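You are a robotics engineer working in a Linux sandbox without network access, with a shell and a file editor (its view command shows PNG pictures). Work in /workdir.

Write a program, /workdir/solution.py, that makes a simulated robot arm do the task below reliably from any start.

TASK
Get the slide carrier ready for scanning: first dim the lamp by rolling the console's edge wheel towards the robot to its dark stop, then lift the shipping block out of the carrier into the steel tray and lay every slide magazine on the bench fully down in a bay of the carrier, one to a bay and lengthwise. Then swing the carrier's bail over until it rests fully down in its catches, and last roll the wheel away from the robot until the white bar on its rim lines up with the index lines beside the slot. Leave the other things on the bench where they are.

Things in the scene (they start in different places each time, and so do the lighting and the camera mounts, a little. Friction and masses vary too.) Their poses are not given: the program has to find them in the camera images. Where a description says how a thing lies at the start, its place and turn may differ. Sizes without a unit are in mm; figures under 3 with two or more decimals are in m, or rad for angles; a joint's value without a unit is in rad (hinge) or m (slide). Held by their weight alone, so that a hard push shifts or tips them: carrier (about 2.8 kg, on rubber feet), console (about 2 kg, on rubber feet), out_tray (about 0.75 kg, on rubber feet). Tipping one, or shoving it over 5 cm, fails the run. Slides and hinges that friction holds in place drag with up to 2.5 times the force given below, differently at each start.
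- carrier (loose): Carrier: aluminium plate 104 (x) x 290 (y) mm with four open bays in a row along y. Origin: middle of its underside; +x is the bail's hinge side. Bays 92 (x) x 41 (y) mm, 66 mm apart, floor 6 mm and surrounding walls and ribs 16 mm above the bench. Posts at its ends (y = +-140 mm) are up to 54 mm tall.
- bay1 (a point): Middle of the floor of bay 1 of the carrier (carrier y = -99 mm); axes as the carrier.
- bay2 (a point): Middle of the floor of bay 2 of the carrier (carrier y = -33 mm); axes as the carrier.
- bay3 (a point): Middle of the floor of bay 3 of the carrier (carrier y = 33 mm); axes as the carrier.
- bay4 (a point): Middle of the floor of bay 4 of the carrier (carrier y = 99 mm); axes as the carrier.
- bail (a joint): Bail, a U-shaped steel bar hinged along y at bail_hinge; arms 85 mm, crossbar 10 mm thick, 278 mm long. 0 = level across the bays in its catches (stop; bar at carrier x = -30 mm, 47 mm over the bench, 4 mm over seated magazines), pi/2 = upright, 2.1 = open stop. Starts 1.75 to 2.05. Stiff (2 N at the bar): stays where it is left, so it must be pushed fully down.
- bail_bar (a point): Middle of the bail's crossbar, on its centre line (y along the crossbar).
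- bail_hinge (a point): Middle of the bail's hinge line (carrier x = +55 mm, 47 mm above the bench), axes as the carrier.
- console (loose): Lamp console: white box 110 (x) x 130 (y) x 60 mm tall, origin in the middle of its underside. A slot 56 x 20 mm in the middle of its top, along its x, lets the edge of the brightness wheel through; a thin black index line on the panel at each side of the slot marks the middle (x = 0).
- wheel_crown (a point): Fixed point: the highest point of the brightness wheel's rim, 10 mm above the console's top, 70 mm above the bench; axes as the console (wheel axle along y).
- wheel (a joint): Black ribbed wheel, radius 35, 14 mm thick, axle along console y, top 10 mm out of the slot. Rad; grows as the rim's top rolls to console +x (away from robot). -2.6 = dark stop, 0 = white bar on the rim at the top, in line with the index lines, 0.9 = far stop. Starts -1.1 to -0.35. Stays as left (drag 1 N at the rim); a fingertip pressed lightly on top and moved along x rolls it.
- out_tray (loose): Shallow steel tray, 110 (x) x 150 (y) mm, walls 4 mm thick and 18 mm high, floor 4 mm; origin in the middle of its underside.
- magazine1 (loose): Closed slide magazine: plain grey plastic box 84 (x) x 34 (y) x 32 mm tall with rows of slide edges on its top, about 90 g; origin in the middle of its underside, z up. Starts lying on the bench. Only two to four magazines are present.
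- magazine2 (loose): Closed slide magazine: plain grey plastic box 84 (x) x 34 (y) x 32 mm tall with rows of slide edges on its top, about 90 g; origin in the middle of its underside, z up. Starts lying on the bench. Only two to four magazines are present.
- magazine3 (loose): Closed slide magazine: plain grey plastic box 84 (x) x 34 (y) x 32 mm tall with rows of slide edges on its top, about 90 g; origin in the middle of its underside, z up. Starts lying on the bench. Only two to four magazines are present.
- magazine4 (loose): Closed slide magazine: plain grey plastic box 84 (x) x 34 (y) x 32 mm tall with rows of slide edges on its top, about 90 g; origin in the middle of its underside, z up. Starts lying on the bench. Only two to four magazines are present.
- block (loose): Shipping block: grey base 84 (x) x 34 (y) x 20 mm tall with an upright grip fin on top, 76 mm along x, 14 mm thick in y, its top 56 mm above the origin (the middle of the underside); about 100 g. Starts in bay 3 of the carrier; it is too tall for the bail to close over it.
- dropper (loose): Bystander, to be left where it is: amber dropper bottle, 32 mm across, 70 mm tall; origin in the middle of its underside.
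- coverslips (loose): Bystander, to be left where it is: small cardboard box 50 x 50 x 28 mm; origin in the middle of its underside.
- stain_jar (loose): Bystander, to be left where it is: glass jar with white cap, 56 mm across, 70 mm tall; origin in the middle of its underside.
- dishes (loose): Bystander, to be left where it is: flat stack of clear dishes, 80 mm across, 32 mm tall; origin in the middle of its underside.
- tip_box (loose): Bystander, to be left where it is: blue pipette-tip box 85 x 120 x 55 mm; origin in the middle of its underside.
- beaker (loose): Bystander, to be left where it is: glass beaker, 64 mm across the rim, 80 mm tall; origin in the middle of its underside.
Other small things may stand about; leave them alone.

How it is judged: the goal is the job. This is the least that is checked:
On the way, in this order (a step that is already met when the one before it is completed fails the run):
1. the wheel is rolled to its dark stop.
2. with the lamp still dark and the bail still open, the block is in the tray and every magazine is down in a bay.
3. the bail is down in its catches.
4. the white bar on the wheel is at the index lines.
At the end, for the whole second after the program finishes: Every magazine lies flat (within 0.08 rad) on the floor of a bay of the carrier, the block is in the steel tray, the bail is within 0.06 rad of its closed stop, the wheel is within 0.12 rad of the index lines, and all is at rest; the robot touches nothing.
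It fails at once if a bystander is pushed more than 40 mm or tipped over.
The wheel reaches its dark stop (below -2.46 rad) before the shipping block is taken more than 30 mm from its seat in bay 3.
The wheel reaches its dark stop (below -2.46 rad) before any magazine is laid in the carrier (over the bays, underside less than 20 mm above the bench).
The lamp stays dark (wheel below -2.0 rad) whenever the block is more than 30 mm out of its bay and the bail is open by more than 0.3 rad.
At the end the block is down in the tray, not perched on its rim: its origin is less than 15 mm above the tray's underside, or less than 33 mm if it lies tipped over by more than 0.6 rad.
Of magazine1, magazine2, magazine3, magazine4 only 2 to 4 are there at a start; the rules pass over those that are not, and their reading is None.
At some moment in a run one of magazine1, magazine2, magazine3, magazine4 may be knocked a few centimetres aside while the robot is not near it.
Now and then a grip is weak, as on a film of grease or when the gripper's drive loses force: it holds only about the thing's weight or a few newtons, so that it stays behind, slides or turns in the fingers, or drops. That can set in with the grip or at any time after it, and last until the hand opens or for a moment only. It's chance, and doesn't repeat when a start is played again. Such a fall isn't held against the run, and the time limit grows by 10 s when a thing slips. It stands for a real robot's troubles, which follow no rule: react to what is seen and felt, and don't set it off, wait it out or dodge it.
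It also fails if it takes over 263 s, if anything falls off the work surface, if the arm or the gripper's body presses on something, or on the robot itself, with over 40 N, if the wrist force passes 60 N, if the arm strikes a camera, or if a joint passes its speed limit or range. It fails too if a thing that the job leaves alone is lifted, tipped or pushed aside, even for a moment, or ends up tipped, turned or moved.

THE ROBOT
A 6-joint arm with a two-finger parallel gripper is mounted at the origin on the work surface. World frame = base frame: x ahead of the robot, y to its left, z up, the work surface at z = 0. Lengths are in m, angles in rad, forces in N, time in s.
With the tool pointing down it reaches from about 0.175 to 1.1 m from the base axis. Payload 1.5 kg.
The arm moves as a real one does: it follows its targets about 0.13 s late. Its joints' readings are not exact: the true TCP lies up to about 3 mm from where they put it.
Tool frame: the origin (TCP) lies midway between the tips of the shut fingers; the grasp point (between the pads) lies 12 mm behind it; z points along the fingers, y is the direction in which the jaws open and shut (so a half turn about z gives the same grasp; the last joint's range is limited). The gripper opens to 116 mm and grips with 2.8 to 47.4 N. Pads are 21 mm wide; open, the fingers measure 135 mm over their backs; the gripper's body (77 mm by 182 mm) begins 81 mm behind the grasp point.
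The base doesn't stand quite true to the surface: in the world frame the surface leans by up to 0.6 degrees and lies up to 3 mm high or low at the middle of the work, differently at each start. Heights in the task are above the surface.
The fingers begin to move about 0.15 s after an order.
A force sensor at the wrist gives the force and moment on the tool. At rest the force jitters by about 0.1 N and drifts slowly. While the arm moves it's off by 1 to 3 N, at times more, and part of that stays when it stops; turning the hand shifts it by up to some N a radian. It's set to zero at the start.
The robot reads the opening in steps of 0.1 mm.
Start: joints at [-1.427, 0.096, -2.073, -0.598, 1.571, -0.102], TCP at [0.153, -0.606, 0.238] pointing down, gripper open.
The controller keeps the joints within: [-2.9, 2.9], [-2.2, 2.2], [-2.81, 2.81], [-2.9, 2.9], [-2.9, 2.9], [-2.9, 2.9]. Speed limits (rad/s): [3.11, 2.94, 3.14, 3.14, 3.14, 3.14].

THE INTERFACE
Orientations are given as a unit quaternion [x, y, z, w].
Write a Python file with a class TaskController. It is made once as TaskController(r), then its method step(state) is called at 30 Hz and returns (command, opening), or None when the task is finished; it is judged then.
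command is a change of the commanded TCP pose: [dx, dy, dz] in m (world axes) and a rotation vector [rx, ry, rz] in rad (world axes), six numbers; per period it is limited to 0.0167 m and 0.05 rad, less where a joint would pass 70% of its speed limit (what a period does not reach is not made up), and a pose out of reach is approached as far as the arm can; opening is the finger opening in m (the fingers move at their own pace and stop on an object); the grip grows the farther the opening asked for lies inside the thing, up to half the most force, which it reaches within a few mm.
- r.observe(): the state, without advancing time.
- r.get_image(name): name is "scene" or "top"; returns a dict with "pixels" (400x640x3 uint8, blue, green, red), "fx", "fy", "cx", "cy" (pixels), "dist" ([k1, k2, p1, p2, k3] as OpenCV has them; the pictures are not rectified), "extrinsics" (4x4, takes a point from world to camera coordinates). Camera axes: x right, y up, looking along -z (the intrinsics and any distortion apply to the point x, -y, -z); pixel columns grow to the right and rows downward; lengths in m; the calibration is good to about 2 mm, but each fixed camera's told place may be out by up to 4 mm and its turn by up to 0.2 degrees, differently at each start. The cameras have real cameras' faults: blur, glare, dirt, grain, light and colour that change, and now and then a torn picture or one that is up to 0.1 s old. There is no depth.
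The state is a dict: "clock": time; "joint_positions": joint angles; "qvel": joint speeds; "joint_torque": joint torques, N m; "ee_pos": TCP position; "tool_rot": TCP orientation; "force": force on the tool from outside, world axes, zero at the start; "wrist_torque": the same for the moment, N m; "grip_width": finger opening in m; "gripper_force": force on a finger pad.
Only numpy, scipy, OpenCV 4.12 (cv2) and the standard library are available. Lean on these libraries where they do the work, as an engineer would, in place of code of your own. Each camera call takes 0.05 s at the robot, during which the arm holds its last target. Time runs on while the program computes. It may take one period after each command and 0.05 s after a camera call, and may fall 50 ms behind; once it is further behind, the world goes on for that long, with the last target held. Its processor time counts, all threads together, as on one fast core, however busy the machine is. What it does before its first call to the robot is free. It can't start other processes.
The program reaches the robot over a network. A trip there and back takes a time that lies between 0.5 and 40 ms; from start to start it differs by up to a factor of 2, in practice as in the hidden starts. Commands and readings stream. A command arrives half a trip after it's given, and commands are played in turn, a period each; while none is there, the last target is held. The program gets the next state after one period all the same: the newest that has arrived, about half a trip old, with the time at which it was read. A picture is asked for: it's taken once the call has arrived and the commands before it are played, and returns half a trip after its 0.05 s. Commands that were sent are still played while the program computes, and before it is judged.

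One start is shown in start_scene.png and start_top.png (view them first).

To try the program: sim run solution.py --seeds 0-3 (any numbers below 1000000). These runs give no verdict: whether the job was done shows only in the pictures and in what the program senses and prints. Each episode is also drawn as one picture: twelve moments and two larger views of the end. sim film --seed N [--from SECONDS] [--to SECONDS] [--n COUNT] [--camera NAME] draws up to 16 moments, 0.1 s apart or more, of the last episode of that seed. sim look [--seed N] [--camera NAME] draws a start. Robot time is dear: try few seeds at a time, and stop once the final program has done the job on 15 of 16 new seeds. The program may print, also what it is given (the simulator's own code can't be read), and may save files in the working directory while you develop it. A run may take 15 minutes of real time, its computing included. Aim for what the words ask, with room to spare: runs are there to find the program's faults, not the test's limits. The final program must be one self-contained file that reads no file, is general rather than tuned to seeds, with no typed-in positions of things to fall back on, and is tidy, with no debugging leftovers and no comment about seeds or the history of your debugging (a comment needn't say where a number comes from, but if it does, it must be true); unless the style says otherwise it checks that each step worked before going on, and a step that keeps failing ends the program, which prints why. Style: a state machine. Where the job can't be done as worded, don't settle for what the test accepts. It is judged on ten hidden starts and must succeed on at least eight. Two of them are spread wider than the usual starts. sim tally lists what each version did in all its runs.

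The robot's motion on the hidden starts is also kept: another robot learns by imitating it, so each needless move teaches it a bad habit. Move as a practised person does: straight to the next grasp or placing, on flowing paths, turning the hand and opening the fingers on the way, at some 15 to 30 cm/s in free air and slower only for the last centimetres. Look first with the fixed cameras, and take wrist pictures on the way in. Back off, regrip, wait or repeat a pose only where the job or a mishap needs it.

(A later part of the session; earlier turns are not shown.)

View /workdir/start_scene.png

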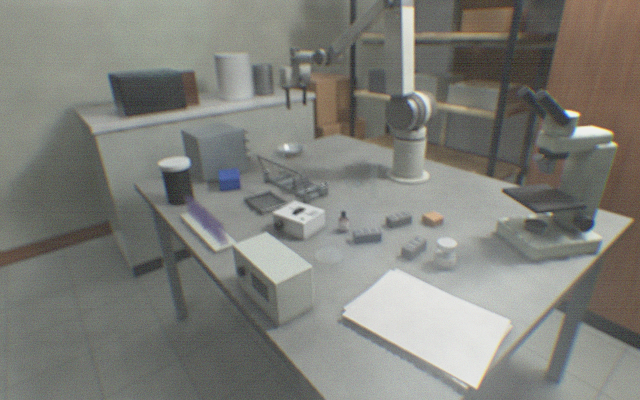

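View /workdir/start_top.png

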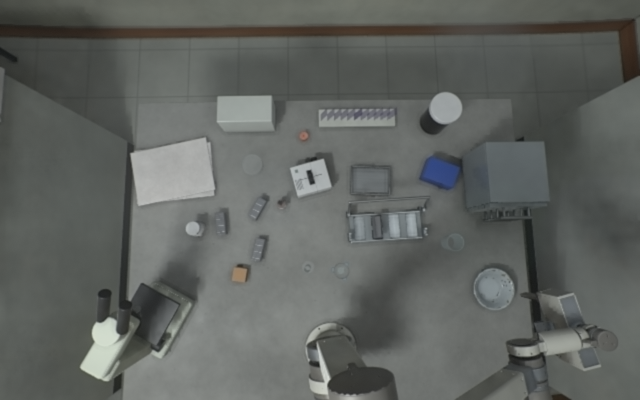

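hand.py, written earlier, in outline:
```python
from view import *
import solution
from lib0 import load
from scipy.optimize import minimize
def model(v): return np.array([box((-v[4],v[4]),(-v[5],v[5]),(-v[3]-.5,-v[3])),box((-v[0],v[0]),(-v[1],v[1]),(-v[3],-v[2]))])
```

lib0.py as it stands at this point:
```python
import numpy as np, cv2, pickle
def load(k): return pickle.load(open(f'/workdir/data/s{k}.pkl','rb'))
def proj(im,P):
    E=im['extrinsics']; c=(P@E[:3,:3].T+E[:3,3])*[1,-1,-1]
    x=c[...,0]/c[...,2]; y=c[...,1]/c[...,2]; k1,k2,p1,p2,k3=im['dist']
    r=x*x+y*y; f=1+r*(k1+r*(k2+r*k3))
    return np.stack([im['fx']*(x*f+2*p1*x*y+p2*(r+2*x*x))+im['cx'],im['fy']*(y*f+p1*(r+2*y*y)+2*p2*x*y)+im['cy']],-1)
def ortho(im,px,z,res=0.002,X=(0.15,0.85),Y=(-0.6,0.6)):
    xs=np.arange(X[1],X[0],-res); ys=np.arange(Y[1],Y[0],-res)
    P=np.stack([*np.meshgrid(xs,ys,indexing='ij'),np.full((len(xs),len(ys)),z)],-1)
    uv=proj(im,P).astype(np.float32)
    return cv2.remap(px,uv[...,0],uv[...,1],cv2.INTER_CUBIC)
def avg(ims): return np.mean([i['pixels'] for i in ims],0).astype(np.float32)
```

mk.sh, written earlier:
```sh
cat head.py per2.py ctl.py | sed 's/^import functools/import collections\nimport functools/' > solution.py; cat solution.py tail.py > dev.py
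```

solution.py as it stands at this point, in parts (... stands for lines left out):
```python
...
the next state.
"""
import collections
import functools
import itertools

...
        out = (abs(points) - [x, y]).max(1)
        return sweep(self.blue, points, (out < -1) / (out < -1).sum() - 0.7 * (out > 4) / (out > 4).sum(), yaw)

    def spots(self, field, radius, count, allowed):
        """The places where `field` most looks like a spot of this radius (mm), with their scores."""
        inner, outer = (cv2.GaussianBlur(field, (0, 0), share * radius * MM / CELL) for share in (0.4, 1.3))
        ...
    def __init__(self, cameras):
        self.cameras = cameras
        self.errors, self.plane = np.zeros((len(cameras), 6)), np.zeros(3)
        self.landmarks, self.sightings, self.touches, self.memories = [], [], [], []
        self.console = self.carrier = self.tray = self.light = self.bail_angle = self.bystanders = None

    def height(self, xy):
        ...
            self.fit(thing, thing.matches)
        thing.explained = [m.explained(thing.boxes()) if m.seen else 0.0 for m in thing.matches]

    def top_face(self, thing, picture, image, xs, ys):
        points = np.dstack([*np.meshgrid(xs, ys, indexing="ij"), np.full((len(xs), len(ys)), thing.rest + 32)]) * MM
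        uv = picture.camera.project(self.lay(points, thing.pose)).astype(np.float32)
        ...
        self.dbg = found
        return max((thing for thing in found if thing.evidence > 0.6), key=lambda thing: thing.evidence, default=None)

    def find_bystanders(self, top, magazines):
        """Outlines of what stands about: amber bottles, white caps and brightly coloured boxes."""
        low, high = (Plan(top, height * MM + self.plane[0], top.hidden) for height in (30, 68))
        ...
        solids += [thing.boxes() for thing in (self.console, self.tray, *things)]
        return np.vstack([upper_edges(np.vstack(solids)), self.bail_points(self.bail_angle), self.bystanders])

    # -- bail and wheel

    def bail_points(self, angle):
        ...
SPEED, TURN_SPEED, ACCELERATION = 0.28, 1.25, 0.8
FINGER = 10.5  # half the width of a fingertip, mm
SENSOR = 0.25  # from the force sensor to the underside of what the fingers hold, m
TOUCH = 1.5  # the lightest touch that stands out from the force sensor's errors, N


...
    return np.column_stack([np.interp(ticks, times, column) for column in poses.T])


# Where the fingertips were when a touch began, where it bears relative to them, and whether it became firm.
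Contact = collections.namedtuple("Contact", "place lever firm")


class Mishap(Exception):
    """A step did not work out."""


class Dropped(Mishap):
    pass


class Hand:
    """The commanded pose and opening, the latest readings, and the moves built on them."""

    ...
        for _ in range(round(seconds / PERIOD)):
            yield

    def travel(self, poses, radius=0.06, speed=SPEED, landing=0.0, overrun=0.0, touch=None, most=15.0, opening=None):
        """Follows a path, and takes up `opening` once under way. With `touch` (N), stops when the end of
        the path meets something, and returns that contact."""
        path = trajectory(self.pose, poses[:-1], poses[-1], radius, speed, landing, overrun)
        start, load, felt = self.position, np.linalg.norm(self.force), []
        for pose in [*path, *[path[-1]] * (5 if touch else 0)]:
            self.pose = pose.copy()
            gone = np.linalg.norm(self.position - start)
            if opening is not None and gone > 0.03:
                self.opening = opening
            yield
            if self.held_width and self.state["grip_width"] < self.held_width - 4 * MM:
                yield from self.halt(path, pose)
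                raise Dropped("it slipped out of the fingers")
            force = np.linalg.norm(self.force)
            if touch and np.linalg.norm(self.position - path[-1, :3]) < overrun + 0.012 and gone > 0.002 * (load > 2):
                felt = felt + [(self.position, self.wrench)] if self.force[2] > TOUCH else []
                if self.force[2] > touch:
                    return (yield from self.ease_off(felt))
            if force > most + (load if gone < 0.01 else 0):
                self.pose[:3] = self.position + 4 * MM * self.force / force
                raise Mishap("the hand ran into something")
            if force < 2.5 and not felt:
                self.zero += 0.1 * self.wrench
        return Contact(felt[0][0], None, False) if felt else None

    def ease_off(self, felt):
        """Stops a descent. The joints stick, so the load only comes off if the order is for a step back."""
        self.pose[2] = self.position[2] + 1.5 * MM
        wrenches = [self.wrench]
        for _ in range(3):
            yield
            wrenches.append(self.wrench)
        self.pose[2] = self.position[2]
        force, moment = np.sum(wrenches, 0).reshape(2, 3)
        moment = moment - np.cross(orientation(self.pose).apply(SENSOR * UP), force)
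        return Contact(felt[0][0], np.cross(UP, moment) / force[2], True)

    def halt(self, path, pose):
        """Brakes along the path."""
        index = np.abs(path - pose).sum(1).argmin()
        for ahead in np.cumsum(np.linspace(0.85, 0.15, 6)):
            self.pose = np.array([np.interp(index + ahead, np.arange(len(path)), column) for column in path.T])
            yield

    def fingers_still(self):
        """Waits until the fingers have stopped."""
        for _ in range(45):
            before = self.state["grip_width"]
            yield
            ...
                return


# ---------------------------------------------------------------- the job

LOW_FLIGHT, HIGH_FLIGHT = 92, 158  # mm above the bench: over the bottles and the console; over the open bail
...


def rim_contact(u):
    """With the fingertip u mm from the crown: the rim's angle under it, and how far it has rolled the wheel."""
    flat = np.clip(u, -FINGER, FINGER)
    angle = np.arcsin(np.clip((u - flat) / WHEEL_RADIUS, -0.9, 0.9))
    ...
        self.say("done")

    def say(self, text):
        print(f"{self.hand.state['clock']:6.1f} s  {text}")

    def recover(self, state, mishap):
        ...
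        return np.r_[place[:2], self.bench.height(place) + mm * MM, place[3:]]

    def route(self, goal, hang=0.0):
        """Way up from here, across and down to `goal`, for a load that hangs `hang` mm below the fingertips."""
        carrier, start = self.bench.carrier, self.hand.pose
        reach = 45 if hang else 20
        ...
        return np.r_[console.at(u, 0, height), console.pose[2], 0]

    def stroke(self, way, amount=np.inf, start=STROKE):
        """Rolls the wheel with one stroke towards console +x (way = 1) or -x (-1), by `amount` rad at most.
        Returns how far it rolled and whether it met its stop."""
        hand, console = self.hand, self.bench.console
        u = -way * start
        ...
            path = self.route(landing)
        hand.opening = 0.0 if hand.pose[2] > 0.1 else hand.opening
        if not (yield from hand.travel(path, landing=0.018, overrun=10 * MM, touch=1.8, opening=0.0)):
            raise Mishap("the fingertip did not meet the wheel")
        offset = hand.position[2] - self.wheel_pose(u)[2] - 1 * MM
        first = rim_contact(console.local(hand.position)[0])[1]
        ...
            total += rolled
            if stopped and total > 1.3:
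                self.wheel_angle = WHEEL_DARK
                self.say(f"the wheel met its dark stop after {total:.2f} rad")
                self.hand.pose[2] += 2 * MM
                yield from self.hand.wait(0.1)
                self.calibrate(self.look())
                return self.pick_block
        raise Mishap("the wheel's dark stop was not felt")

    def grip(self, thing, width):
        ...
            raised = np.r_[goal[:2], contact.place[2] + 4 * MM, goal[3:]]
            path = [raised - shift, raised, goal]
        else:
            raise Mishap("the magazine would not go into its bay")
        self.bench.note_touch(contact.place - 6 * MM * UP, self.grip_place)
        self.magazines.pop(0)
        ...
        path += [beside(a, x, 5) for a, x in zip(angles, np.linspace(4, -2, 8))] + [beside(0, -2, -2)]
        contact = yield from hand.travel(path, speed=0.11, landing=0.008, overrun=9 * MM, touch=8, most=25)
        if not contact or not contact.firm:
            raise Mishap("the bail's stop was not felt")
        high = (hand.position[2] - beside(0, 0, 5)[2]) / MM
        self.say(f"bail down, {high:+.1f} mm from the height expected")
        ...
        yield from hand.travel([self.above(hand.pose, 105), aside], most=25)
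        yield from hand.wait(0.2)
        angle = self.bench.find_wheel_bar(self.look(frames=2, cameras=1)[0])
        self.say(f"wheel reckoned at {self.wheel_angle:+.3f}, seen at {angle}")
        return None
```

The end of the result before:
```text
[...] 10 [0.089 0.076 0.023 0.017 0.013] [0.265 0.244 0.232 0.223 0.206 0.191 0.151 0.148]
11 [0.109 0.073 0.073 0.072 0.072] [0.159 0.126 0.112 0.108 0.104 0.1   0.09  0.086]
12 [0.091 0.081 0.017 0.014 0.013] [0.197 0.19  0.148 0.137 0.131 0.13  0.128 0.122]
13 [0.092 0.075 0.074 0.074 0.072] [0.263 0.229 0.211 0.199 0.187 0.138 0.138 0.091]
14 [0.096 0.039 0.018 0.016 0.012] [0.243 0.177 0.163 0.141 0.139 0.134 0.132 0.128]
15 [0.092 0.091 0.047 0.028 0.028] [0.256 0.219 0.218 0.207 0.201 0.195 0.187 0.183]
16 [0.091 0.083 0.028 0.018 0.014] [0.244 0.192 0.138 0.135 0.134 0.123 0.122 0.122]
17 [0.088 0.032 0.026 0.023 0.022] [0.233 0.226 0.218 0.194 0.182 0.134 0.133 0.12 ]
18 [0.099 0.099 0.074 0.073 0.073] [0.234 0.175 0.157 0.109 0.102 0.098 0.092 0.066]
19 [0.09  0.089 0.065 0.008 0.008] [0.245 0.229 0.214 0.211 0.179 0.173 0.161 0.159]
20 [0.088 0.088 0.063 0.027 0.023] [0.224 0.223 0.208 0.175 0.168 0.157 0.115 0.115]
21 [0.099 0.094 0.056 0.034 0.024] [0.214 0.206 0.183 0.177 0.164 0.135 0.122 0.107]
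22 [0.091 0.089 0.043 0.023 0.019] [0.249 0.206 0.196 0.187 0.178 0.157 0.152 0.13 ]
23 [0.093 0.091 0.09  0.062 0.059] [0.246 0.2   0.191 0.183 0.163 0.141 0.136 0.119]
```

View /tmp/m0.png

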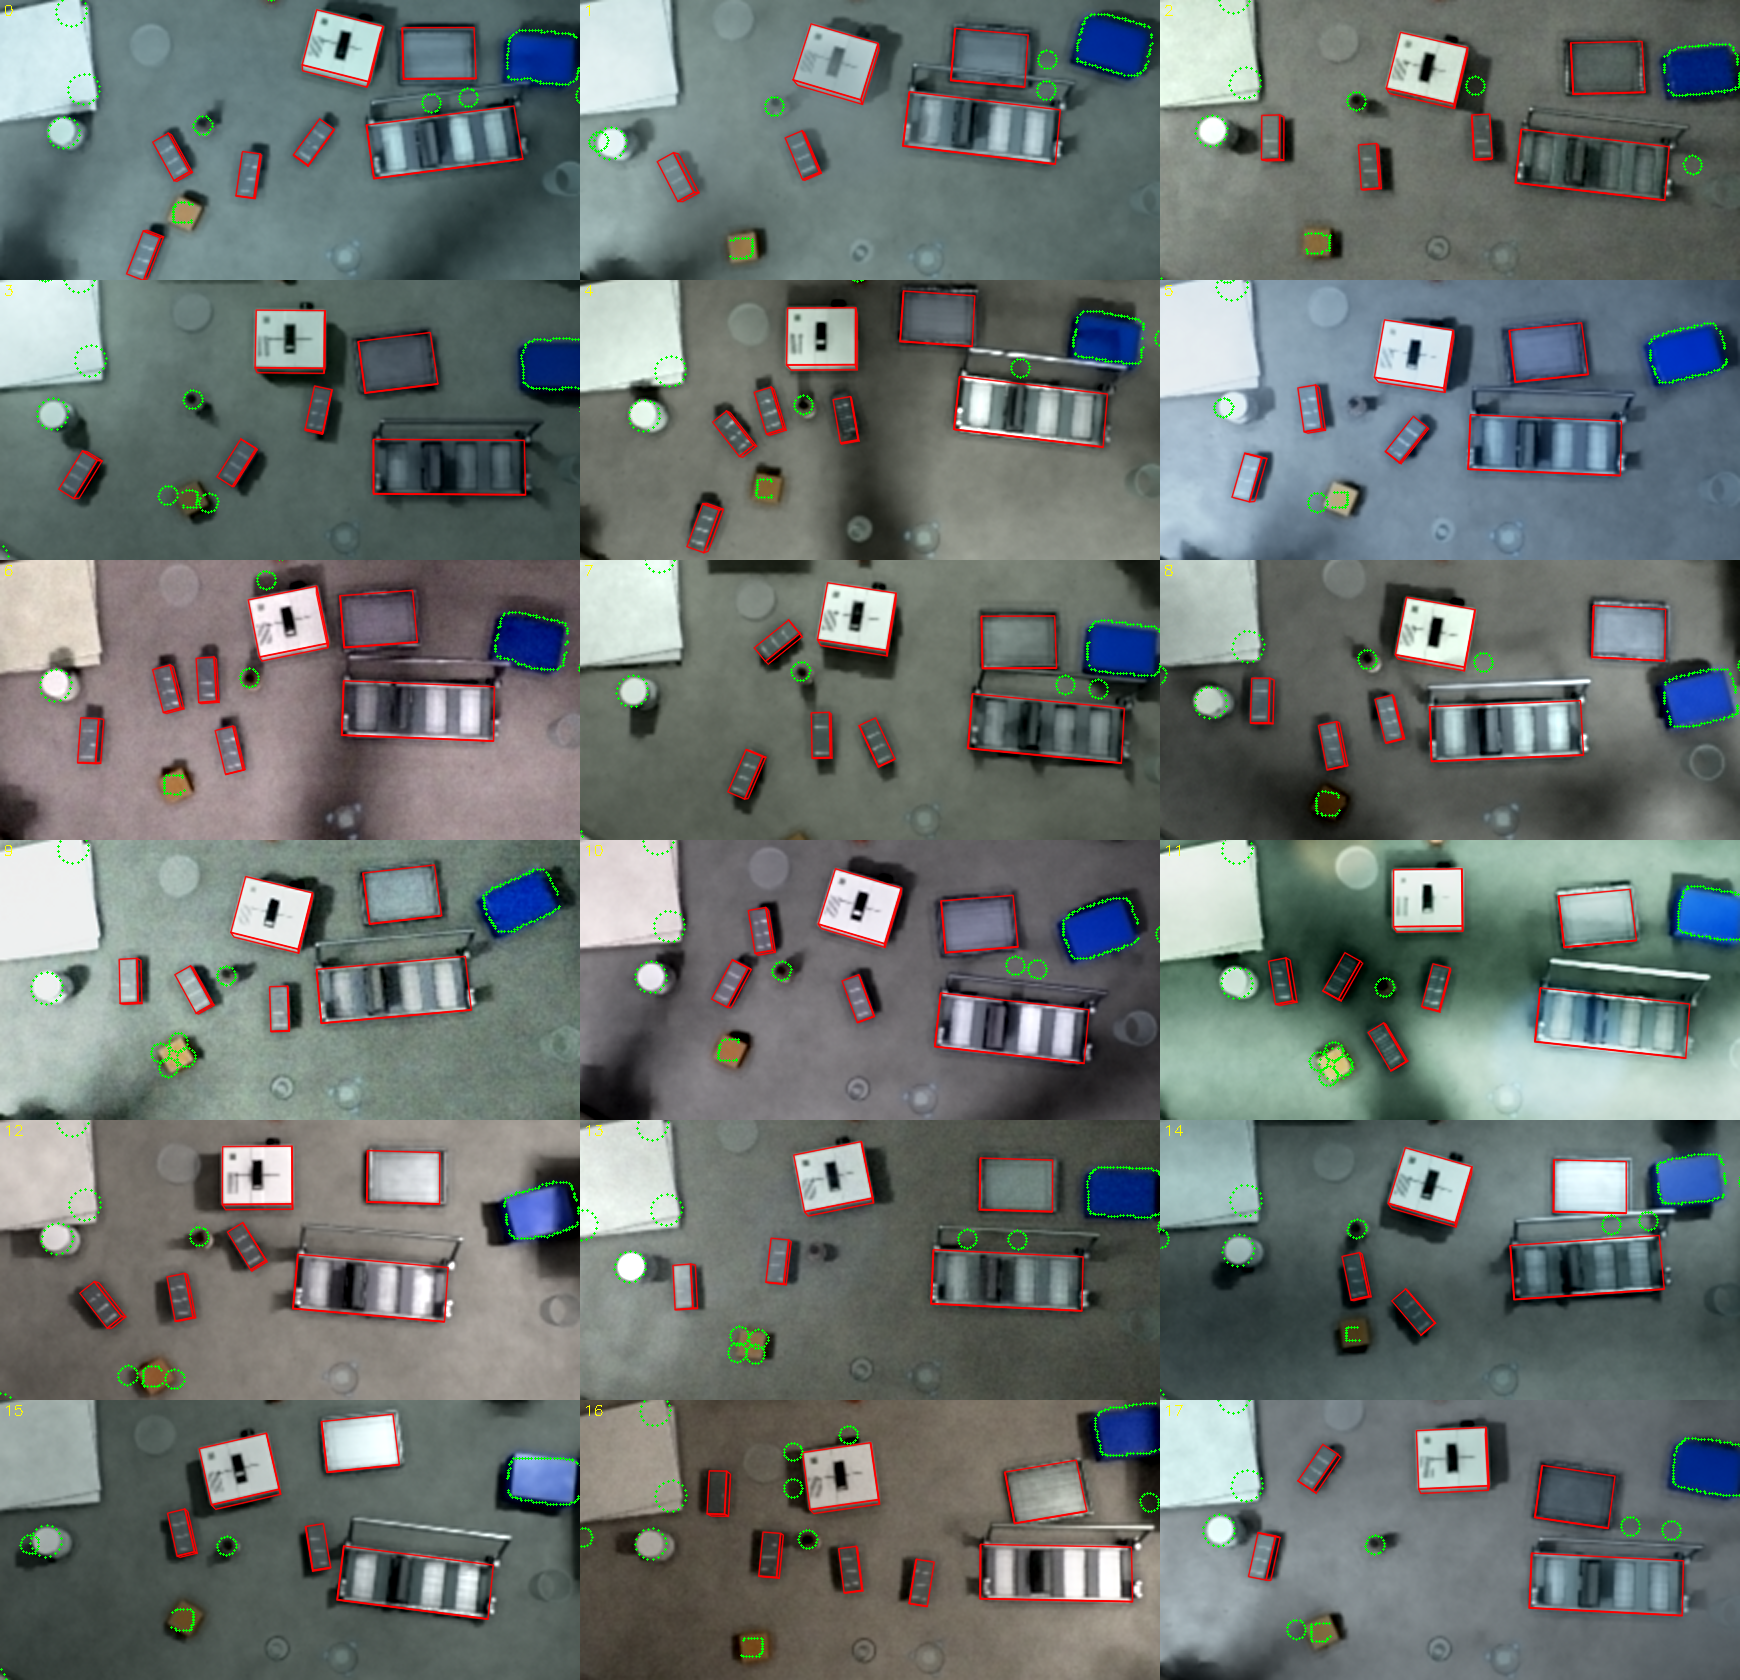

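```bash
cd /workdir && python3 - <<'E'
s=open('per2.py').read()
def between(a,b,new):
    global s
    i=s.index(a); j=s.index(b,i); s=s[:i]+new+s[j:]
between('    def find_bystanders','    # -- bail and wheel','''    def bystanders(self, near):
        """Upper outlines of what stood round `near` at first: amber bottles, white caps, brightly coloured boxes."""
        top, unknown = self.memories[0][0]
        low, high = (Plan(top, height * MM + self.plane[0], unknown, cells_round(near, 0.15)) for height in (30, 68))
        free = (low.clear > 0) & ~np.any([thing.covers(low.grid, x, y) for thing, x, y in (
            (self.console, 72, 82), (self.carrier, 95, 160), (self.tray, 68, 88))], 0)
        coloured = free & (np.hypot(low.colour[..., 1], low.colour[..., 2]) > 0.14)
        boxes = cv2.morphologyEx(coloured.view(np.uint8), cv2.MORPH_OPEN, np.ones((9, 9)))
        free &= cv2.dilate(boxes, np.ones((13, 13))) == 0
        amber = low.spots(np.clip(-low.colour[..., 1:].sum(2), 0, 0.2), 16, 0.018, free)
        white = high.spots(np.clip(high.colour[..., 0], 0, 0.4), 28, 0.075, free)
        ring = np.array([turn(angle)[0] for angle in np.arange(36) * np.pi / 18]) * MM
        points = [np.insert(low.grid[boxes > cv2.erode(boxes, None)], 2, 55 * MM, axis=1)]
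        points += [np.r_[place, 70 * MM] + radius * ring for spots, radius in ((amber, 17), (white, 29)) for place in spots]
        return self.lay(np.vstack(points), np.zeros(3))

    def obstacles(self, near, things):
        """Points along the upper edges of all that stands round `near`, loose `things` included."""
        solids = [self.lay(np.vstack([POSTS, PLATE]), self.carrier.pose)]
        solids += [thing.boxes() for thing in (self.console, self.tray, *things)]
        points = np.vstack([upper_edges(np.vstack(solids)), self.bail_points(self.bail_angle), self.bystanders(near), *self.bumps])
        return points[np.argsort(np.linalg.norm(points[:, :2] - near[:2], axis=1)) [:4000]]

''')
s=s.replace("points[np.argsort(np.linalg.norm(points[:, :2] - near[:2], axis=1)) [:4000]]","points[np.linalg.norm(points[:, :2] - near[:2], axis=1) < 0.25]")
between('    def spots(','    def peaks','''    def spots(self, field, radius, least, allowed):
        """The places where `field` shows a spot of this radius (mm) that stands out by `least`."""
        inner, outer = (cv2.GaussianBlur(field, (0, 0), share * radius * MM / CELL) for share in (0.4, 1.3))
        score = inner - outer
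        return self.grid[(score == cv2.dilate(score, np.ones((9, 9)))) & (score > least) & allowed]

''')
s=s.replace("self.touches, self.memories = [], [], [], []","self.touches, self.memories, self.bumps = [], [], [], [], []").replace(" = self.bystanders = None"," = None")
open('per2.py','w').write(s)

s=open('ctl.py').read()
between('# Where the fingertips were','class Mishap','''# Where the fingertips were when a touch began; and, if it became firm, its force and its lever about the fingertips.
Contact = collections.namedtuple("Contact", "place force lever")


''')
between('class Dropped','class Hand','''class Dropped(Mishap):
    """The fingers have lost what they held."""


''')
between('    def travel(self','    def halt(self','''    def travel(self, poses, radius=0.06, speed=SPEED, landing=0.0, overrun=0.0, touch=None, most=15.0, opening=None):
        """Follows a path, and takes up `opening` once under way. With `touch` (N), stops when the end of
        the path meets something, and returns that contact."""
        path = trajectory(self.pose, poses[:-1], poses[-1], radius, speed, landing, overrun)
        start, load, began = self.position, np.linalg.norm(self.force), None
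        for pose in [*path, *[path[-1]] * (5 if touch else 0)]:
            self.pose = pose.copy()
            gone = np.linalg.norm(self.position - start)
            if opening is not None and gone > 0.03:
                self.opening = opening
            yield
            if self.held_width and self.state["grip_width"] < self.held_width - 4 * MM:
                self.held_width = None
                yield from self.halt(path, pose)
                raise Dropped("it slipped out of the fingers")
            force = np.linalg.norm(self.force)
            excess = force - (load + 2 if load > TOUCH and gone < 3 * MM else 0)
            arriving = touch and np.linalg.norm(self.position - path[-1, :3]) < overrun + 10 * MM
            if arriving and excess > touch:
                return (yield from self.ease_off(self.position if began is None else began))
            if excess > most:
                yield from self.ease_off(self.position, 4 * MM)
                raise Mishap("the hand ran into something")
            if not arriving or self.force[2] < TOUCH or excess < force:
                began = None
            elif began is None:
                began = self.position
            if force < (0.7 if arriving else 2.5):
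                self.zero += 0.1 * self.wrench
        return None if began is None else Contact(began, None, None)

    def ease_off(self, began, back=1.5 * MM):
        """Stops at a contact. The joints stick, so the load only comes off if the order is for a step back."""
        away = self.force / np.linalg.norm(self.force)
        wrenches, pose = [self.wrench], self.pose.copy()
        if away[2] > 0.7:
            self.pose[2] = self.position[2] + back
        else:
            self.pose[:3] = self.position + back * away
        for _ in range(3):
            yield
            wrenches.append(self.wrench)
        self.pose[2] = self.position[2]
        force, moment = np.mean(wrenches, 0).reshape(2, 3)
        moment = moment - np.cross(orientation(pose).apply(SENSOR * UP), force)
        return Contact(began, force, np.cross(UP, moment) / max(force[2], 1))

''')
s=s.replace("TOUCH = 1.5 ","TOUCH = 1.2 ")
s=s.replace('''        wrenches, pose = [self.wrench], self.pose.copy()''','''        wrenches = [self.wrench]''').replace("orientation(pose).apply(SENSOR","orientation(self.pose).apply(SENSOR")
s=s[:s.index('# ---------------------------------------------------------------- the job')]
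open('mot.py','w').write(s)
E
cat > ctl.py <<'E'
# ---------------------------------------------------------------- choosing a grasp

# Pose of the hand, its opening on the way in and the width it should find (mm), and the room it has (mm).
Grasp = collections.namedtuple("Grasp", "pose opening width room")
AMPLE = 7.0


def room(pose, opening, obstacles):
    """Least distance (mm) from obstacle points to the hand's body or the space its jaws sweep."""
    local = orientation(pose).inv().apply(np.vstack([obstacles, -UP]) - pose[:3]) / MM
    return min(np.linalg.norm(np.maximum(abs(local + [0, 0, behind]) - half, 0), axis=1).min()
               for behind, half in ((55, [FINGER, opening / 2 + 9.5, 55]), (153, [30, 91, 50])))


def best_grasp(thing, obstacles, width, height, yaw, options):
    """The first of `options` (lean, offset along the fingers' x, spare opening, offset along their y) to
    have ample room, or failing that the one with the most."""
    grasps = []
    for lean, along, spare, across in options:
        tips = thing.at(z=thing.rest + height + 8 * abs(np.sin(lean))) + turn(yaw) @ [along * MM, across * MM, 0]
        pose = np.r_[tips, yaw, lean]
        grasps.append(Grasp(pose, width + spare, width, min(room(pose, width + spare, obstacles), spare / 2 - across)))
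        if grasps[-1].room >= AMPLE:
            break
    return max(grasps, key=lambda grasp: grasp.room - 0.001 * grasps.index(grasp) if False else grasp.room)


def nearest_yaw(yaw, other):
    """The equivalent of the grasp's `yaw` that lies nearest to `other`."""
    return (yaw - other + np.pi / 2) % np.pi - np.pi / 2 + other


# ---------------------------------------------------------------- the job

LOW_FLIGHT, HIGH_FLIGHT = 92, 158  # mm above the bench: over the bottles and the console; over the open bail
MAGAZINE_GRIP, BLOCK_GRIP = 15.5, 38  # height of the fingertips above the underside of the thing held, mm
PRESS = 7.0  # on the wheel, N
STROKE = 24  # how far the fingertip goes to either side of the wheel's crown, mm
SAG = 2 * MM  # how much deeper the soft corner of a fingertip sinks into the rim than its flat
HANDOVER = 0.62  # the bail's angle at which the fingers change from pushing it to pressing on it
TRIES = 5


def rim_contact(u):
    """With the fingertip u mm from the crown: the rim's angle under it, and how far it has rolled the wheel."""
    flat = np.clip(u, -FINGER, FINGER)
    angle = np.arcsin(np.clip((u - flat) / WHEEL_RADIUS, -0.9, 0.9))
    return angle, angle + flat / WHEEL_RADIUS


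class TaskController:
    def __init__(self, r):
        cv2.setNumThreads(1)
        self.robot = r
        self.hand = Hand(r.observe())
        self.bench = self.block = self.wheel_angle = None
        self.magazines, self.seated, self.homes, self.free_bays = [], [], [], list(BAYS)
        self.held = None  # the middle of what the fingers hold, in the hand's axes
        self.pick_place, self.bend = None, 0.06
        self.roll = 0.0
        self.mishap = None
        self.failures = collections.Counter()
        self.machine = self.run()

    def step(self, state):
        self.hand.state = state
        try:
            next(self.machine)
        except StopIteration:
            return None
        return self.hand.command()

    def run(self):
        fallbacks = {self.pick_block: self.find_block, self.place_block: self.find_block,
                     self.pick_magazine: self.find_magazine, self.place_magazine: self.find_magazine,
                     self.shift_magazine: self.find_magazine}
        state = self.survey
        while state:
            try:
                state = yield from state()
            except Mishap as mishap:
                self.mishap = mishap
                self.say(f"{state.__name__}: {mishap}")
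                step = state, len(self.seated)
                self.failures[step] += 1
                yield from self.back_off()
                if self.failures[step] >= TRIES:
                    self.say(f"giving up: {state.__name__} failed {TRIES} times")
                    return
                if not self.hand.held_width:
                    state = fallbacks.get(state, state)
        self.say("done")

    # -- helpers

    def say(self, text):
        print(f"{self.hand.state['clock']:6.1f} s  {text}")

    def look(self, frames=1, cameras=2):
        shots = [[self.robot.get_image(name) for _ in range(frames)] for name in ("top", "scene")[:cameras]]
        if self.bench is None:
            self.bench = Bench([Camera(shots[0][0], blur=0.75), Camera(shots[1][0], blur=1.0)])
        state = self.robot.observe()
        return [Picture(camera, s, state) for camera, s in zip(self.bench.cameras, shots)]

    def calibrate(self, pictures):
        self.bench.sight_hand(pictures)
        self.bench.adjust()

    def above(self, place, mm):
        return np.r_[place[:2], self.bench.height(place) + mm * MM, place[3:]]

    def altitude(self):
        """Height of the fingertips above the bench, mm."""
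        return (self.hand.position[2] - self.bench.height(self.hand.position)) / MM

    def route(self, goal, hang=0.0):
        """Way up from here, across and down to `goal`, for a load that hangs `hang` mm below the fingertips."""
        carrier, bail, start = self.bench.carrier, self.bench.bail_angle, self.hand.pose
        reach = 45 if hang else 20

        def meets_bail(places):
            x, y = np.vstack([carrier.local(np.linspace(a, b, 60)) for a, b in zip(places, places[1:])]).T
            return bail > 0.3 and ((abs(y) < 185) & (x > HINGE[0] - 3 - reach) & (x < bail_bar(bail)[0] + 8 + reach)).any()

        places = [start[:2], goal[:2]]
        ends = carrier.local(np.array(places))
        if meets_bail(places):
            side = np.sign(ends[abs(ends[:, 1]).argmax(), 1])
            detour = [places[0], carrier.at(-10, side * 200)[:2], places[1]]
            if abs(ends[:, 1]).max() > 185 and not meets_bail(detour):
                places = detour
        # Swing round the base rather than cutting in towards it, where glassware may stand.
        line = np.vstack([np.linspace(a, b, 30) for a, b in zip(places, places[1:])])
        radii = np.linalg.norm(line, axis=1)
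        least = min(radii[0], radii[-1], 0.45)
        if radii.min() < least - 0.015:
            places.insert(radii.argmin() // 30 + 1, line[radii.argmin()] * least / radii.min())
        height = (HIGH_FLIGHT if meets_bail(places) else LOW_FLIGHT) + hang
        if np.linalg.norm(goal[:2] - start[:2]) < 0.02 and abs(goal[3:] - start[3:]).max() < 0.3:
            height = max(self.altitude(), (goal[2] - self.bench.height(goal)) / MM + 25)
        way = [self.above(place, height) for place in places]
        if start[2] > way[0][2]:
            way = way[1:]
        if goal[2] > way[-1][2]:
            way = way[:-1]
        return way + [goal]

    def back_off(self):
        """After a mishap: lets go of a thing that is near the ground, and draws back from any contact."""
        hand = self.hand
        if hand.held_width and self.altitude() + self.held_middle(hand.pose)[2] / MM < 60:
            yield from self.release(hand.held_width / MM + 14)
        hand.opening = hand.opening if hand.held_width else max(hand.opening, hand.state["grip_width"])
        if self.bench and not isinstance(self.mishap, Dropped) and self.altitude() < 140:
            with contextlib.suppress(Mishap):
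                yield from hand.travel([hand.pose + np.r_[0.025 * UP, 0, 0]], speed=0.15)

    # -- grasping

    def others(self, thing):
        return [other for other in (self.block, *self.magazines, *self.seated) if other is not thing]

    def side_grasp(self, thing, obstacles, width, height):
        """A grasp across the thing, the hand leaning away from the bail if need be."""
        # A finger that gets there first pushes a thing on the open bench square with the pads.
        openings = ((22, 0 if thing.rest else 3.5), (14, 0), (8, 0))
        options = [(lean, along, *opening) for along in (0, -13, 13, -26, 26) for opening in openings
                   for lean in np.arange(0, -0.65, -0.1)]
        return best_grasp(thing, obstacles, width, height, nearest_yaw(thing.pose[2], self.bench.carrier.pose[2]), options)

    def end_grasp(self, thing, obstacles, height, leans):
        options = [(lean, 0, spare, 0) for lean in leans for spare in (18, 10)]
        return best_grasp(thing, obstacles, 84, height, nearest_yaw(thing.pose[2] + np.pi / 2, self.hand.pose[3]), options)

    def take(self, thing, grasp, obstacles):
        """Goes to a grasp and shuts the fingers, looking at the hand meanwhile."""
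        hand, bench = self.hand, self.bench
        tall = obstacles[obstacles[:, 2] > grasp.pose[2] + 0.02]
        self.bend = 0.03 if thing.covers(tall, 62, 45).any() else 0.06
        path = self.route(grasp.pose)
        if len(path) < 3:
            hand.opening = grasp.opening * MM
            yield from hand.wait(0.2)
        contact = yield from hand.travel(path, self.bend, landing=0.035 if grasp.room >= AMPLE else 0.025,
                                         overrun=17 * MM, touch=4, most=8, opening=grasp.opening * MM)
        if contact and contact.force is not None:
            raise Mishap("a finger landed on something")
        hand.opening = (grasp.width - 9) * MM
        yield from hand.wait(0.17)
        pictures = self.look()
        self.calibrate(pictures)
        if not thing.rest:
            bench.remember(pictures, [thing, *self.magazines])
        yield
        yield from hand.fingers_still()
        width = hand.state["grip_width"] / MM
        if abs(width - grasp.width) > 3:
            yield from self.release(grasp.opening)
            raise Mishap(f"the fingers shut to {width:.0f} mm instead of {grasp.width}")
        hand.held_width = width * MM
        self.held = orientation(hand.pose).inv().apply(thing.at(z=thing.rest + 16) - hand.position) * [1, 0, 1]
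        self.pick_place = hand.position - thing.rest * MM * UP
        return width

    def held_middle(self, pose):
        """From the fingertips to the point 16 mm above the underside of the thing held."""
        return orientation(pose).apply(self.held)

    def pose_to_rest(self, spot, yaw, lean):
        """The hand's pose that has the thing held standing on `spot`."""
        pose = np.r_[spot + 16 * MM * UP, yaw, lean]
        pose[:3] -= self.held_middle(pose)
        return pose

    def lower(self, path, clear):
        """Follows a path that ends where the load should come to rest, slowly for the last `clear` mm,
        until it touches. Returns the contact, and how many mm above that end it began."""
        goal = path[-1] - np.r_[5 * MM * UP, 0, 0]
        contact = yield from self.hand.travel([*path[:-1], goal], self.bend, landing=0.013, overrun=(clear + 5) * MM, touch=3.5)
        if not contact:
            raise Mishap("the load was not felt to land")
        return contact, (contact.place[2] - path[-1][2]) / MM

    def release(self, width, watch=None):
        """Opens the fingers to `width` mm, and meanwhile checks that the magazine `watch` has stayed put."""
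        hand = self.hand
        hand.held_width, hand.opening = None, width * MM
        yield from hand.wait(0.1)
        if watch:
            pictures = self.look()
            self.calibrate(pictures)
            if not self.bench.still_there(watch, pictures):
                found = self.bench.search([MAGAZINE], pictures, watch.pose, 0.12, self.others(watch))
                if found and np.linalg.norm(found.pose[:2] - watch.pose[:2]) > 4 * MM:
                    self.say(f"the next magazine has moved by {np.linalg.norm(found.pose[:2] - watch.pose[:2]) / MM:.0f} mm")
                    self.magazines[self.magazines.index(watch)] = found
            yield
        else:
            yield from hand.wait(0.13)
        yield from hand.fingers_still()

    def relocate(self, thing, models):
        """Finds a thing again after a mishap, moving the arm out of the cameras' way if it has to."""
        hand, bench = self.hand, self.bench
        near, mishap, self.mishap = hand.position, self.mishap, None
        if isinstance(mishap, Dropped) and thing.covers(near, 35, 12) and thing.evidence:
            hand.opening = 56 * MM
            yield from hand.wait(0.3)
            if bench.still_there(thing, self.look()):
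                return thing
        bearing = np.arctan2(near[1], near[0])
        first = 1 if bearing < 0.1 else -1
        for side, radius in ((first, 0.13), (-first, 0.3)):
            view = np.clip(bearing + 0.55 * side, -0.8, 0.75)
            view = np.r_[0.48 * turn(view)[:, 0], hand.pose[3], 0]
            yield from hand.travel(self.route(self.above(view, HIGH_FLIGHT)))
            yield from hand.wait(0.2)
            found = bench.search(models, self.look(frames=2), near, radius, self.others(thing))
            if found:
                return found
        raise Mishap("it is nowhere to be seen")

    # -- states: the first look

    def survey(self):
        pictures = self.look(frames=2)
        yield
        bench = self.bench
        missing = bench.find_fixtures(*pictures)
        self.magazines = [m for m in bench.find_magazines(pictures) if m.evidence > MAGAZINE_EVIDENCE][:4]
        if missing or len(self.magazines) < 2:
            self.bench = None
            raise Mishap(f"cannot make out the {', '.join(missing) or 'magazines'}")
        for magazine in self.magazines:
            bench.enrol(magazine, magazine.matches)
        bench.adjust()
        self.magazines.sort(key=lambda m: np.linalg.norm(m.pose[:2] - bench.carrier.pose[:2]))
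        self.homes = [magazine.pose for magazine in self.magazines]
        self.block = Thing(bench, BLOCK + 6 * MM * UP, np.r_[bench.carrier.at(0, BLOCK_BAY)[:2], bench.carrier.pose[2]])
        bench.rate(self.block, pictures)
        bench.remember(pictures, self.magazines)
        self.say(f"found {len(self.magazines)} magazines; the bail stands at {bench.bail_angle:.2f} rad")
        return self.dim_lamp

    # -- states: the wheel

    def wheel_pose(self, u, above=0.0):
        console = self.bench.console
        height = WHEEL_AXLE + WHEEL_RADIUS * np.cos(rim_contact(u)[0]) + above
        return np.r_[console.at(u, 0, height), console.pose[2], 0]

    def stroke(self, way, amount=np.inf, start=STROKE):
        """Rolls the wheel with one stroke towards console +x (way = 1) or -x (-1), by `amount` rad at most.
        Returns how far it rolled and whether it met its stop."""
        hand, console = self.hand, self.bench.console
        u = -way * start
        landing = self.wheel_pose(u, -8)
        if np.linalg.norm(hand.pose[:2] - landing[:2]) < 0.07:
            path = [self.above(hand.pose, 80), self.above(landing, 80), landing]
        else:
            path = self.route(landing)
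        contact = yield from hand.travel(path, landing=0.018, overrun=10 * MM, touch=2.0, opening=0.0)
        if not contact:
            raise Mishap("the fingertip did not meet the wheel")
        offset = hand.position[2] - self.wheel_pose(u)[2] - 1 * MM
        first = rim_contact(console.local(hand.position)[0])[1]
        along = turn(console.pose[2])[:, 0]
        speed, crown, blocked, rolled = 0.0, [], 0, 0.0
        for _ in range(150):
            here = console.local(hand.position)[0]
            angle, phase = rim_contact(here)
            rolled = way * (phase - first)
            ahead, up = hand.force @ along, hand.force[2]
            drag = -way * (ahead * np.cos(angle) - up * np.sin(angle))
            blocked = blocked + 1 if drag > 3.0 + 0.17 * up else 0
            if up > 3 and abs(here) < FINGER - 3:
                crown.append(hand.position)
            left = min((amount - rolled) * WHEEL_RADIUS, STROKE - way * here) - 0.17 * speed
            if blocked >= 4 or left < 0.3:
                break
            speed = min(speed + 8, 50, 7 + 4 * left)
            u += way * speed * PERIOD
            offset += np.clip(2.5 * (up - PRESS), -15, 15) * MM * PERIOD
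            sag = np.interp(-way * u, (8, 16), (0, SAG))
            hand.pose = self.wheel_pose(u) + np.r_[0, 0, offset - sag, 0, 0]
            yield
        if len(crown) > 4:
            self.bench.note_touch(np.median(crown, 0) - (WHEEL_AXLE + WHEEL_RADIUS) * MM * UP)
        if blocked >= 4:
            hand.pose[:3] = hand.position + 2 * MM * UP
            return rolled, True
        return rolled + 0.17 * speed / WHEEL_RADIUS, False

    def dim_lamp(self):
        total = 0.0
        for _ in range(4):
            rolled, stopped = yield from self.stroke(-1)
            total += rolled
            if stopped and total > 1.35:
                self.wheel_angle = WHEEL_DARK
                self.say(f"the wheel met its dark stop after {total:.2f} rad")
                yield from self.hand.wait(0.17)
                self.calibrate(self.look())
                self.block.pose[:2] = self.bench.carrier.at(0, BLOCK_BAY)[:2]
                return self.pick_block
        raise Mishap("the wheel's dark stop was not felt")

    def set_wheel(self):
        for _ in range(4):
            way, amount = -np.sign(self.wheel_angle), abs(self.wheel_angle)
            if amount < 0.04:
                break
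            start = min(max(amount * WHEEL_RADIUS - FINGER, amount * WHEEL_RADIUS / 2), STROKE)
            rolled, _ = yield from self.stroke(way, amount, start)
            self.wheel_angle += way * rolled
            if abs(self.wheel_angle) < 0.12:
                break
        return self.check_wheel

    def check_wheel(self):
        hand, console = self.hand, self.bench.console
        aside = np.r_[console.pose[:2] + [-0.02, -0.13], hand.pose[2:]]
        yield from hand.travel([self.above(hand.pose, 105), self.above(aside, 130)])
        angle = self.bench.find_wheel_bar(self.look(frames=2, cameras=1)[0])
        self.say(f"wheel reckoned at {self.wheel_angle:+.3f}, seen at {angle}")
        if angle is not None and abs(angle) < 0.07:
            return None
        self.wheel_angle = -0.8 if angle is None else angle
        raise Mishap("the white bar does not show" if angle is None else f"the white bar is {angle:+.2f} rad off")

    # -- states: the block

    def pick_block(self):
        block = self.block
        obstacles = self.bench.obstacles(block.pose, self.others(block))
        if np.ptp(block.model[..., 2]) > 50 * MM:
            grasp = self.side_grasp(block, obstacles, 14, BLOCK_GRIP)
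        else:
            grasp = self.end_grasp(block, obstacles, MAGAZINE_GRIP, (0, -0.3, 0.3, -0.6, 0.6))
        yield from self.take(block, grasp, obstacles)
        return self.place_block

    def place_block(self):
        hand, bench, tray, carrier = self.hand, self.bench, self.bench.tray, self.bench.carrier
        goal = self.pose_to_rest(tray.at(z=4), tray.pose[2], hand.pose[4])
        hang = 16 - self.held_middle(goal)[2] / MM
        # If the bail overhangs the tray, come down beyond it and move in underneath.
        beyond = max(bail_bar(bench.bail_angle)[0] + 62 - carrier.local(goal)[0], 0) * MM
        outside = goal + np.r_[beyond * turn(carrier.pose[2])[:, 0], 0, 0]
        path = [self.above(hand.pose, HIGH_FLIGHT + hang), self.above(outside, HIGH_FLIGHT + hang)]
        if beyond:
            path += [self.above(outside, hang + 65), self.above(goal, hang + 40)]
        contact, high = yield from self.lower([*path, goal], 4)
        if high > 9:
            raise Mishap(f"the block landed {high:.0f} mm above the tray's floor")
        self.say(f"the block is in the tray {high:+.1f}")
        if abs(high) < 3.5:
            bench.note_touch(contact.place - 4 * MM * UP, self.pick_place)
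        self.block = Thing(bench, self.block.model + (4 - self.block.rest) * MM * UP, tray.pose)
        yield from self.release(hand.held_width / MM + 18, self.magazines[0])
        return self.pick_magazine

    def find_block(self):
        tray = self.bench.tray
        self.block = yield from self.relocate(self.block, [BLOCK, *TIPPED_BLOCKS])
        self.say(f"block found {self.block.pose} {self.block.rest}")
        if self.block.rest < 5 and tray.covers(self.block.boxes(), 56, 76).all():
            self.say("the block is in the tray")
            return self.pick_magazine
        return self.pick_block

    # -- states: the magazines

    def pick_magazine(self):
        magazine = self.magazines[0]
        obstacles = self.bench.obstacles(magazine.pose, self.others(magazine))
        height = MAGAZINE_GRIP + 6 * (not magazine.rest and self.bench.carrier.covers(magazine.pose, 100, 190))
        grasp = self.side_grasp(magazine, obstacles, 34, height)
        if self.roll:
            grasp = self.end_grasp(magazine, obstacles, 8, [self.roll / 2])
        elif grasp.room < 2.5:
            other = self.end_grasp(magazine, obstacles, height, (0, -0.3, 0.3, -0.6, 0.6))
            grasp = other if other.room > grasp.room + 1 else grasp
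        self.say(f"grasp {grasp.pose[:2] - magazine.pose[:2]} {grasp[1:]} lean {grasp.pose[4]}")
        width = yield from self.take(magazine, grasp, obstacles)
        self.say(f"width {width:.1f}")
        if width < 33:
            self.roll = max((-np.pi / 2, np.pi / 2), key=lambda roll: self.end_grasp(magazine, obstacles, 8, [roll / 2]).room)
            self.say("the magazine lies on its side")
            yield from self.release(grasp.opening)
            return self.pick_magazine
        return self.shift_magazine if grasp.width > 34 else self.place_magazine

    def place_magazine(self):
        hand, bench, carrier = self.hand, self.bench, self.bench.carrier
        magazine, axes = self.magazines[0], turn(carrier.pose[2])
        bay = min(self.free_bays, key=lambda y: abs(y - carrier.local(hand.pose)[1]))
        goal = self.pose_to_rest(carrier.at(0, bay, 6), carrier.pose[2], hand.pose[4])
        path = self.route(goal, 16 - self.held_middle(goal)[2] / MM)
        for _ in range(5):
            contact, high = yield from self.lower(path, 11)
            self.say(f"landed {high:+.1f} {contact.force} {contact.lever}")
            if -4 < high < 5.5 and (contact.force is None or contact.force[2] > np.hypot(*contact.force[:2])):
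                break
            if contact.force is None or contact.force[2] < np.hypot(*contact.force[:2]) or not 0 < high < 14:
                raise Mishap("the magazine has shifted in the fingers")
            # It stands on the bay's rim: step away from the side that bears, and try again.
            away = -contact.lever @ axes / [42, 17, 1]
            shift = np.r_[axes @ (away * [4.0, 3.2, 0]) * MM / max(abs(away).max() * MM ** 0, 1e-4), 0, 0]
            raised = np.r_[goal[:2], contact.place[2] + 4 * MM, goal[3:]]
            goal = goal + shift
            path = [raised, raised + shift, goal]
        else:
            raise Mishap("the magazine would not go into its bay")
        if abs(high) < 3:
            bench.note_touch(contact.place - 6 * MM * UP, self.pick_place)
        following = self.note_seated(bay)
        yield from self.release(48, self.magazines[0] if self.magazines else None)
        return following

    def note_seated(self, bay):
        carrier = self.bench.carrier
        self.magazines.pop(0)
        self.free_bays.remove(bay)
        self.seated.append(Thing(self.bench, MAGAZINE + 6 * MM * UP, np.r_[carrier.at(0, bay)[:2], carrier.pose[2]]))
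        self.say(f"a magazine is down in bay {len(BAYS) - BAYS.index(bay)}")
        return self.pick_magazine if self.magazines else self.swing_bail

    def shift_magazine(self):
        """Sets a magazine that is held by its ends down where there is room, rolled over if it needs that."""
        hand, bench, magazine = self.hand, self.bench, self.magazines[0]
        others = self.others(magazine)

        def space(home):
            return np.linalg.norm(bench.obstacles(home, others)[:, :2] - home[:2], axis=1).min(initial=0.2)

        spot = self.above(max(self.homes, key=space), 0)[:3]
        goal = self.pose_to_rest(spot, hand.pose[3], hand.pose[4] - self.roll)
        path = self.route(goal, 30)
        if len(path) < 3 or self.roll:
            path = [self.above(hand.pose, LOW_FLIGHT + 30), self.above(goal, LOW_FLIGHT + 30), goal]
        yield from self.lower(path, 10)
        yield from self.release(100)
        self.rolled, self.roll = self.roll, 0.0
        return self.find_magazine

    def find_magazine(self):
        carrier = self.bench.carrier
        magazine = self.magazines[0] = yield from self.relocate(self.magazines[0], [MAGAZINE])
        self.say(f"magazine found {magazine.pose} {magazine.rest} {magazine.evidence}")
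        x, y = carrier.local(magazine.pose)
        askew = nearest_yaw(magazine.pose[2], carrier.pose[2]) - carrier.pose[2]
        for bay in self.free_bays:
            if round(magazine.rest) == 6 and abs(x) < 6 and abs(y - bay) < 5.5 and abs(askew) < 0.12:
                return self.note_seated(bay)
        return self.pick_magazine

    # -- states: the bail

    def beside_bar(self, angle, x, z):
        carrier, bar = self.bench.carrier, bail_bar(angle) + [x, z]
        return np.r_[carrier.at(bar[0], 0, bar[1]), carrier.pose[2], 0]

    def swing_bail(self):
        """Pushes the bar over with the side of the fingers. They slide down it all the way, so that
        friction helps it along and presses the carrier to the bench."""
        hand, bail, side = self.hand, self.bench.bail_angle, FINGER + 5
        behind = self.beside_bar(bail + 0.1, side + 4, -7)
        path = [self.above(hand.pose, HIGH_FLIGHT - 5), self.above(behind, HIGH_FLIGHT - 5), behind]
        yield from hand.travel(path, radius=0.03, opening=0.0)
        share = np.linspace(0, 1, 14)
        angles = bail + share * (HANDOVER - bail)
        yield from hand.travel([self.beside_bar(a, side, -7 - 4 * s - 10 * s ** 4) for a, s in zip(angles, share)], speed=0.12)
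        return self.press_bail

    def press_bail(self):
        """Lifts the fingertips onto the bar and presses it home, sliding forwards so that it cannot jam."""
        hand, side = self.hand, FINGER + 5
        path = [hand.pose + np.r_[turn(hand.pose[3]) @ [16 * MM, 0, 6 * MM], 0, 0],
                self.beside_bar(HANDOVER, side + 14, 17), self.beside_bar(HANDOVER, 13, 15)]
        path += [self.beside_bar(a, x, 5) for a, x in zip(np.linspace(HANDOVER, 0, 7), (4, 1.5, 0, -1, -1.5, -2, -2))]
        if self.bench.bail_angle < HANDOVER:
            path = [self.beside_bar(0, -2, 20)]
        touch = 8 + 3 * self.failures[self.press_bail, len(self.seated)]
        contact = yield from hand.travel([*path, self.beside_bar(0, -2, -2)], speed=0.11, landing=0.009, overrun=9 * MM, touch=touch, most=touch + 12)
        if not contact or contact.force is None:
            raise Mishap("the bail's stop was not felt")
        high = (hand.position[2] - self.beside_bar(0, 0, 5)[2]) / MM
        self.bench.bail_angle = max(high / 85, 0.0)
        if high > 3:
            raise Mishap(f"the bail stopped {high:.0f} mm short of its catches")
        self.say(f"the bail is down in its catches {high:+.1f}")
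        return self.set_wheel
E
python3 - <<'E'
s=open('/workdir/ctl.py').read()
s=s.replace("grasp.room - 0.001 * grasps.index(grasp) if False else grasp.room","round(grasp.room)")
s=s.replace("* MM / max(abs(away).max() * MM ** 0, 1e-4)","* MM / (abs(away).max() + 1e-9)")
s=s.replace("self.shift_magazine: self.find_magazine}","self.shift_magazine: self.find_magazine, self.check_wheel: self.set_wheel}")
open('/workdir/ctl.py','w').write(s)
s=open('/workdir/per2.py').read()
s=s.replace('''    def top_face(''','''    def rate(self, thing, pictures):
        """Notes how well a thing's model suits the pictures where it is believed to be."""
        matches = [Match(p, thing.boxes(), skip, self.light) for p, skip in zip(pictures, self.clutter(pictures))]
        thing.explained = [m.explained(thing.boxes()) if m.seen else 0.0 for m in matches]
        thing.evidence = 1.0

    def top_face(''')
open('/workdir/per2.py','w').write(s)
E
echo "cat head.py per2.py mot.py ctl.py | sed 's/^import functools/import collections\nimport contextlib\nimport functools/' > solution.py; cat solution.py tail.py > dev.py" > mk.sh; sh mk.sh
cat > t17.py <<'E'
from solution import *
from lib0 import load
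from multiprocessing import Pool
import time,io,contextlib
np.set_printoptions(precision=2,suppress=True,linewidth=220)
def one(k):
    d=load(k); n={'top':0,'scene':0}
    class R:
        def observe(s): return d['st']
        def get_image(s,c): n[c]+=1; return d[c][(n[c]-1)%2]
    c=TaskController(R()); g=c.survey()
    with contextlib.redirect_stdout(io.StringIO()):
        for _ in g: pass
    out=[]
    for t,w,h in [(c.block,14,38)]+[(m,34,15.5) for m in c.magazines]:
        t0=time.process_time(); o=c.bench.obstacles(t.pose,c.others(t)); gr=c.side_grasp(t,o,w,h); dt=time.process_time()-t0
        loc=t.local(gr.pose)
        if gr.room<7 or gr.opening!=w+22 or abs(loc[0])>1 or gr.pose[4]: out.append((w,loc.round().tolist(),gr.opening,round(gr.pose[4],1),round(gr.room,1),round(dt,3)))
    return k,out,dt
if __name__=='__main__':
  with Pool(4) as p: Q=p.map(one,range(56))
  for q in Q:
    if q[1]: print(q[0],[tuple(map(str,x)) for x in q[1]])
  print(np.median([q[2] for q in Q]))
E
export OMP_NUM_THREADS=1 OPENBLAS_NUM_THREADS=1; python3 t17.py
```

```text
2 [('34', '[0.0, 3.0]', '56', '-0.1', '7.5', '0.006')]
8 [('34', '[-0.0, 3.0]', '56', '-0.2', '7.5', '0.008')]
11 [('34', '[-0.0, 4.0]', '56', '-0.5', '7.5', '0.008')]
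15 [('34', '[-0.0, 4.0]', '56', '-0.2', '7.5', '0.008')]
23 [('34', '[-0.0, 3.0]', '56', '-0.2', '7.5', '0.006')]
35 [('34', '[0.0, 0.0]', '48', '0.0', '7.0', '0.008')]
48 [('34', '[-0.0, 3.0]', '56', '-0.1', '7.5', '0.007')]
49 [('34', '[-0.0, 3.0]', '56', '-0.6', '7.3', '0.006')]
50 [('34', '[0.0, 3.0]', '56', '-0.5', '7.5', '0.008')]
0.006779447499999591
```

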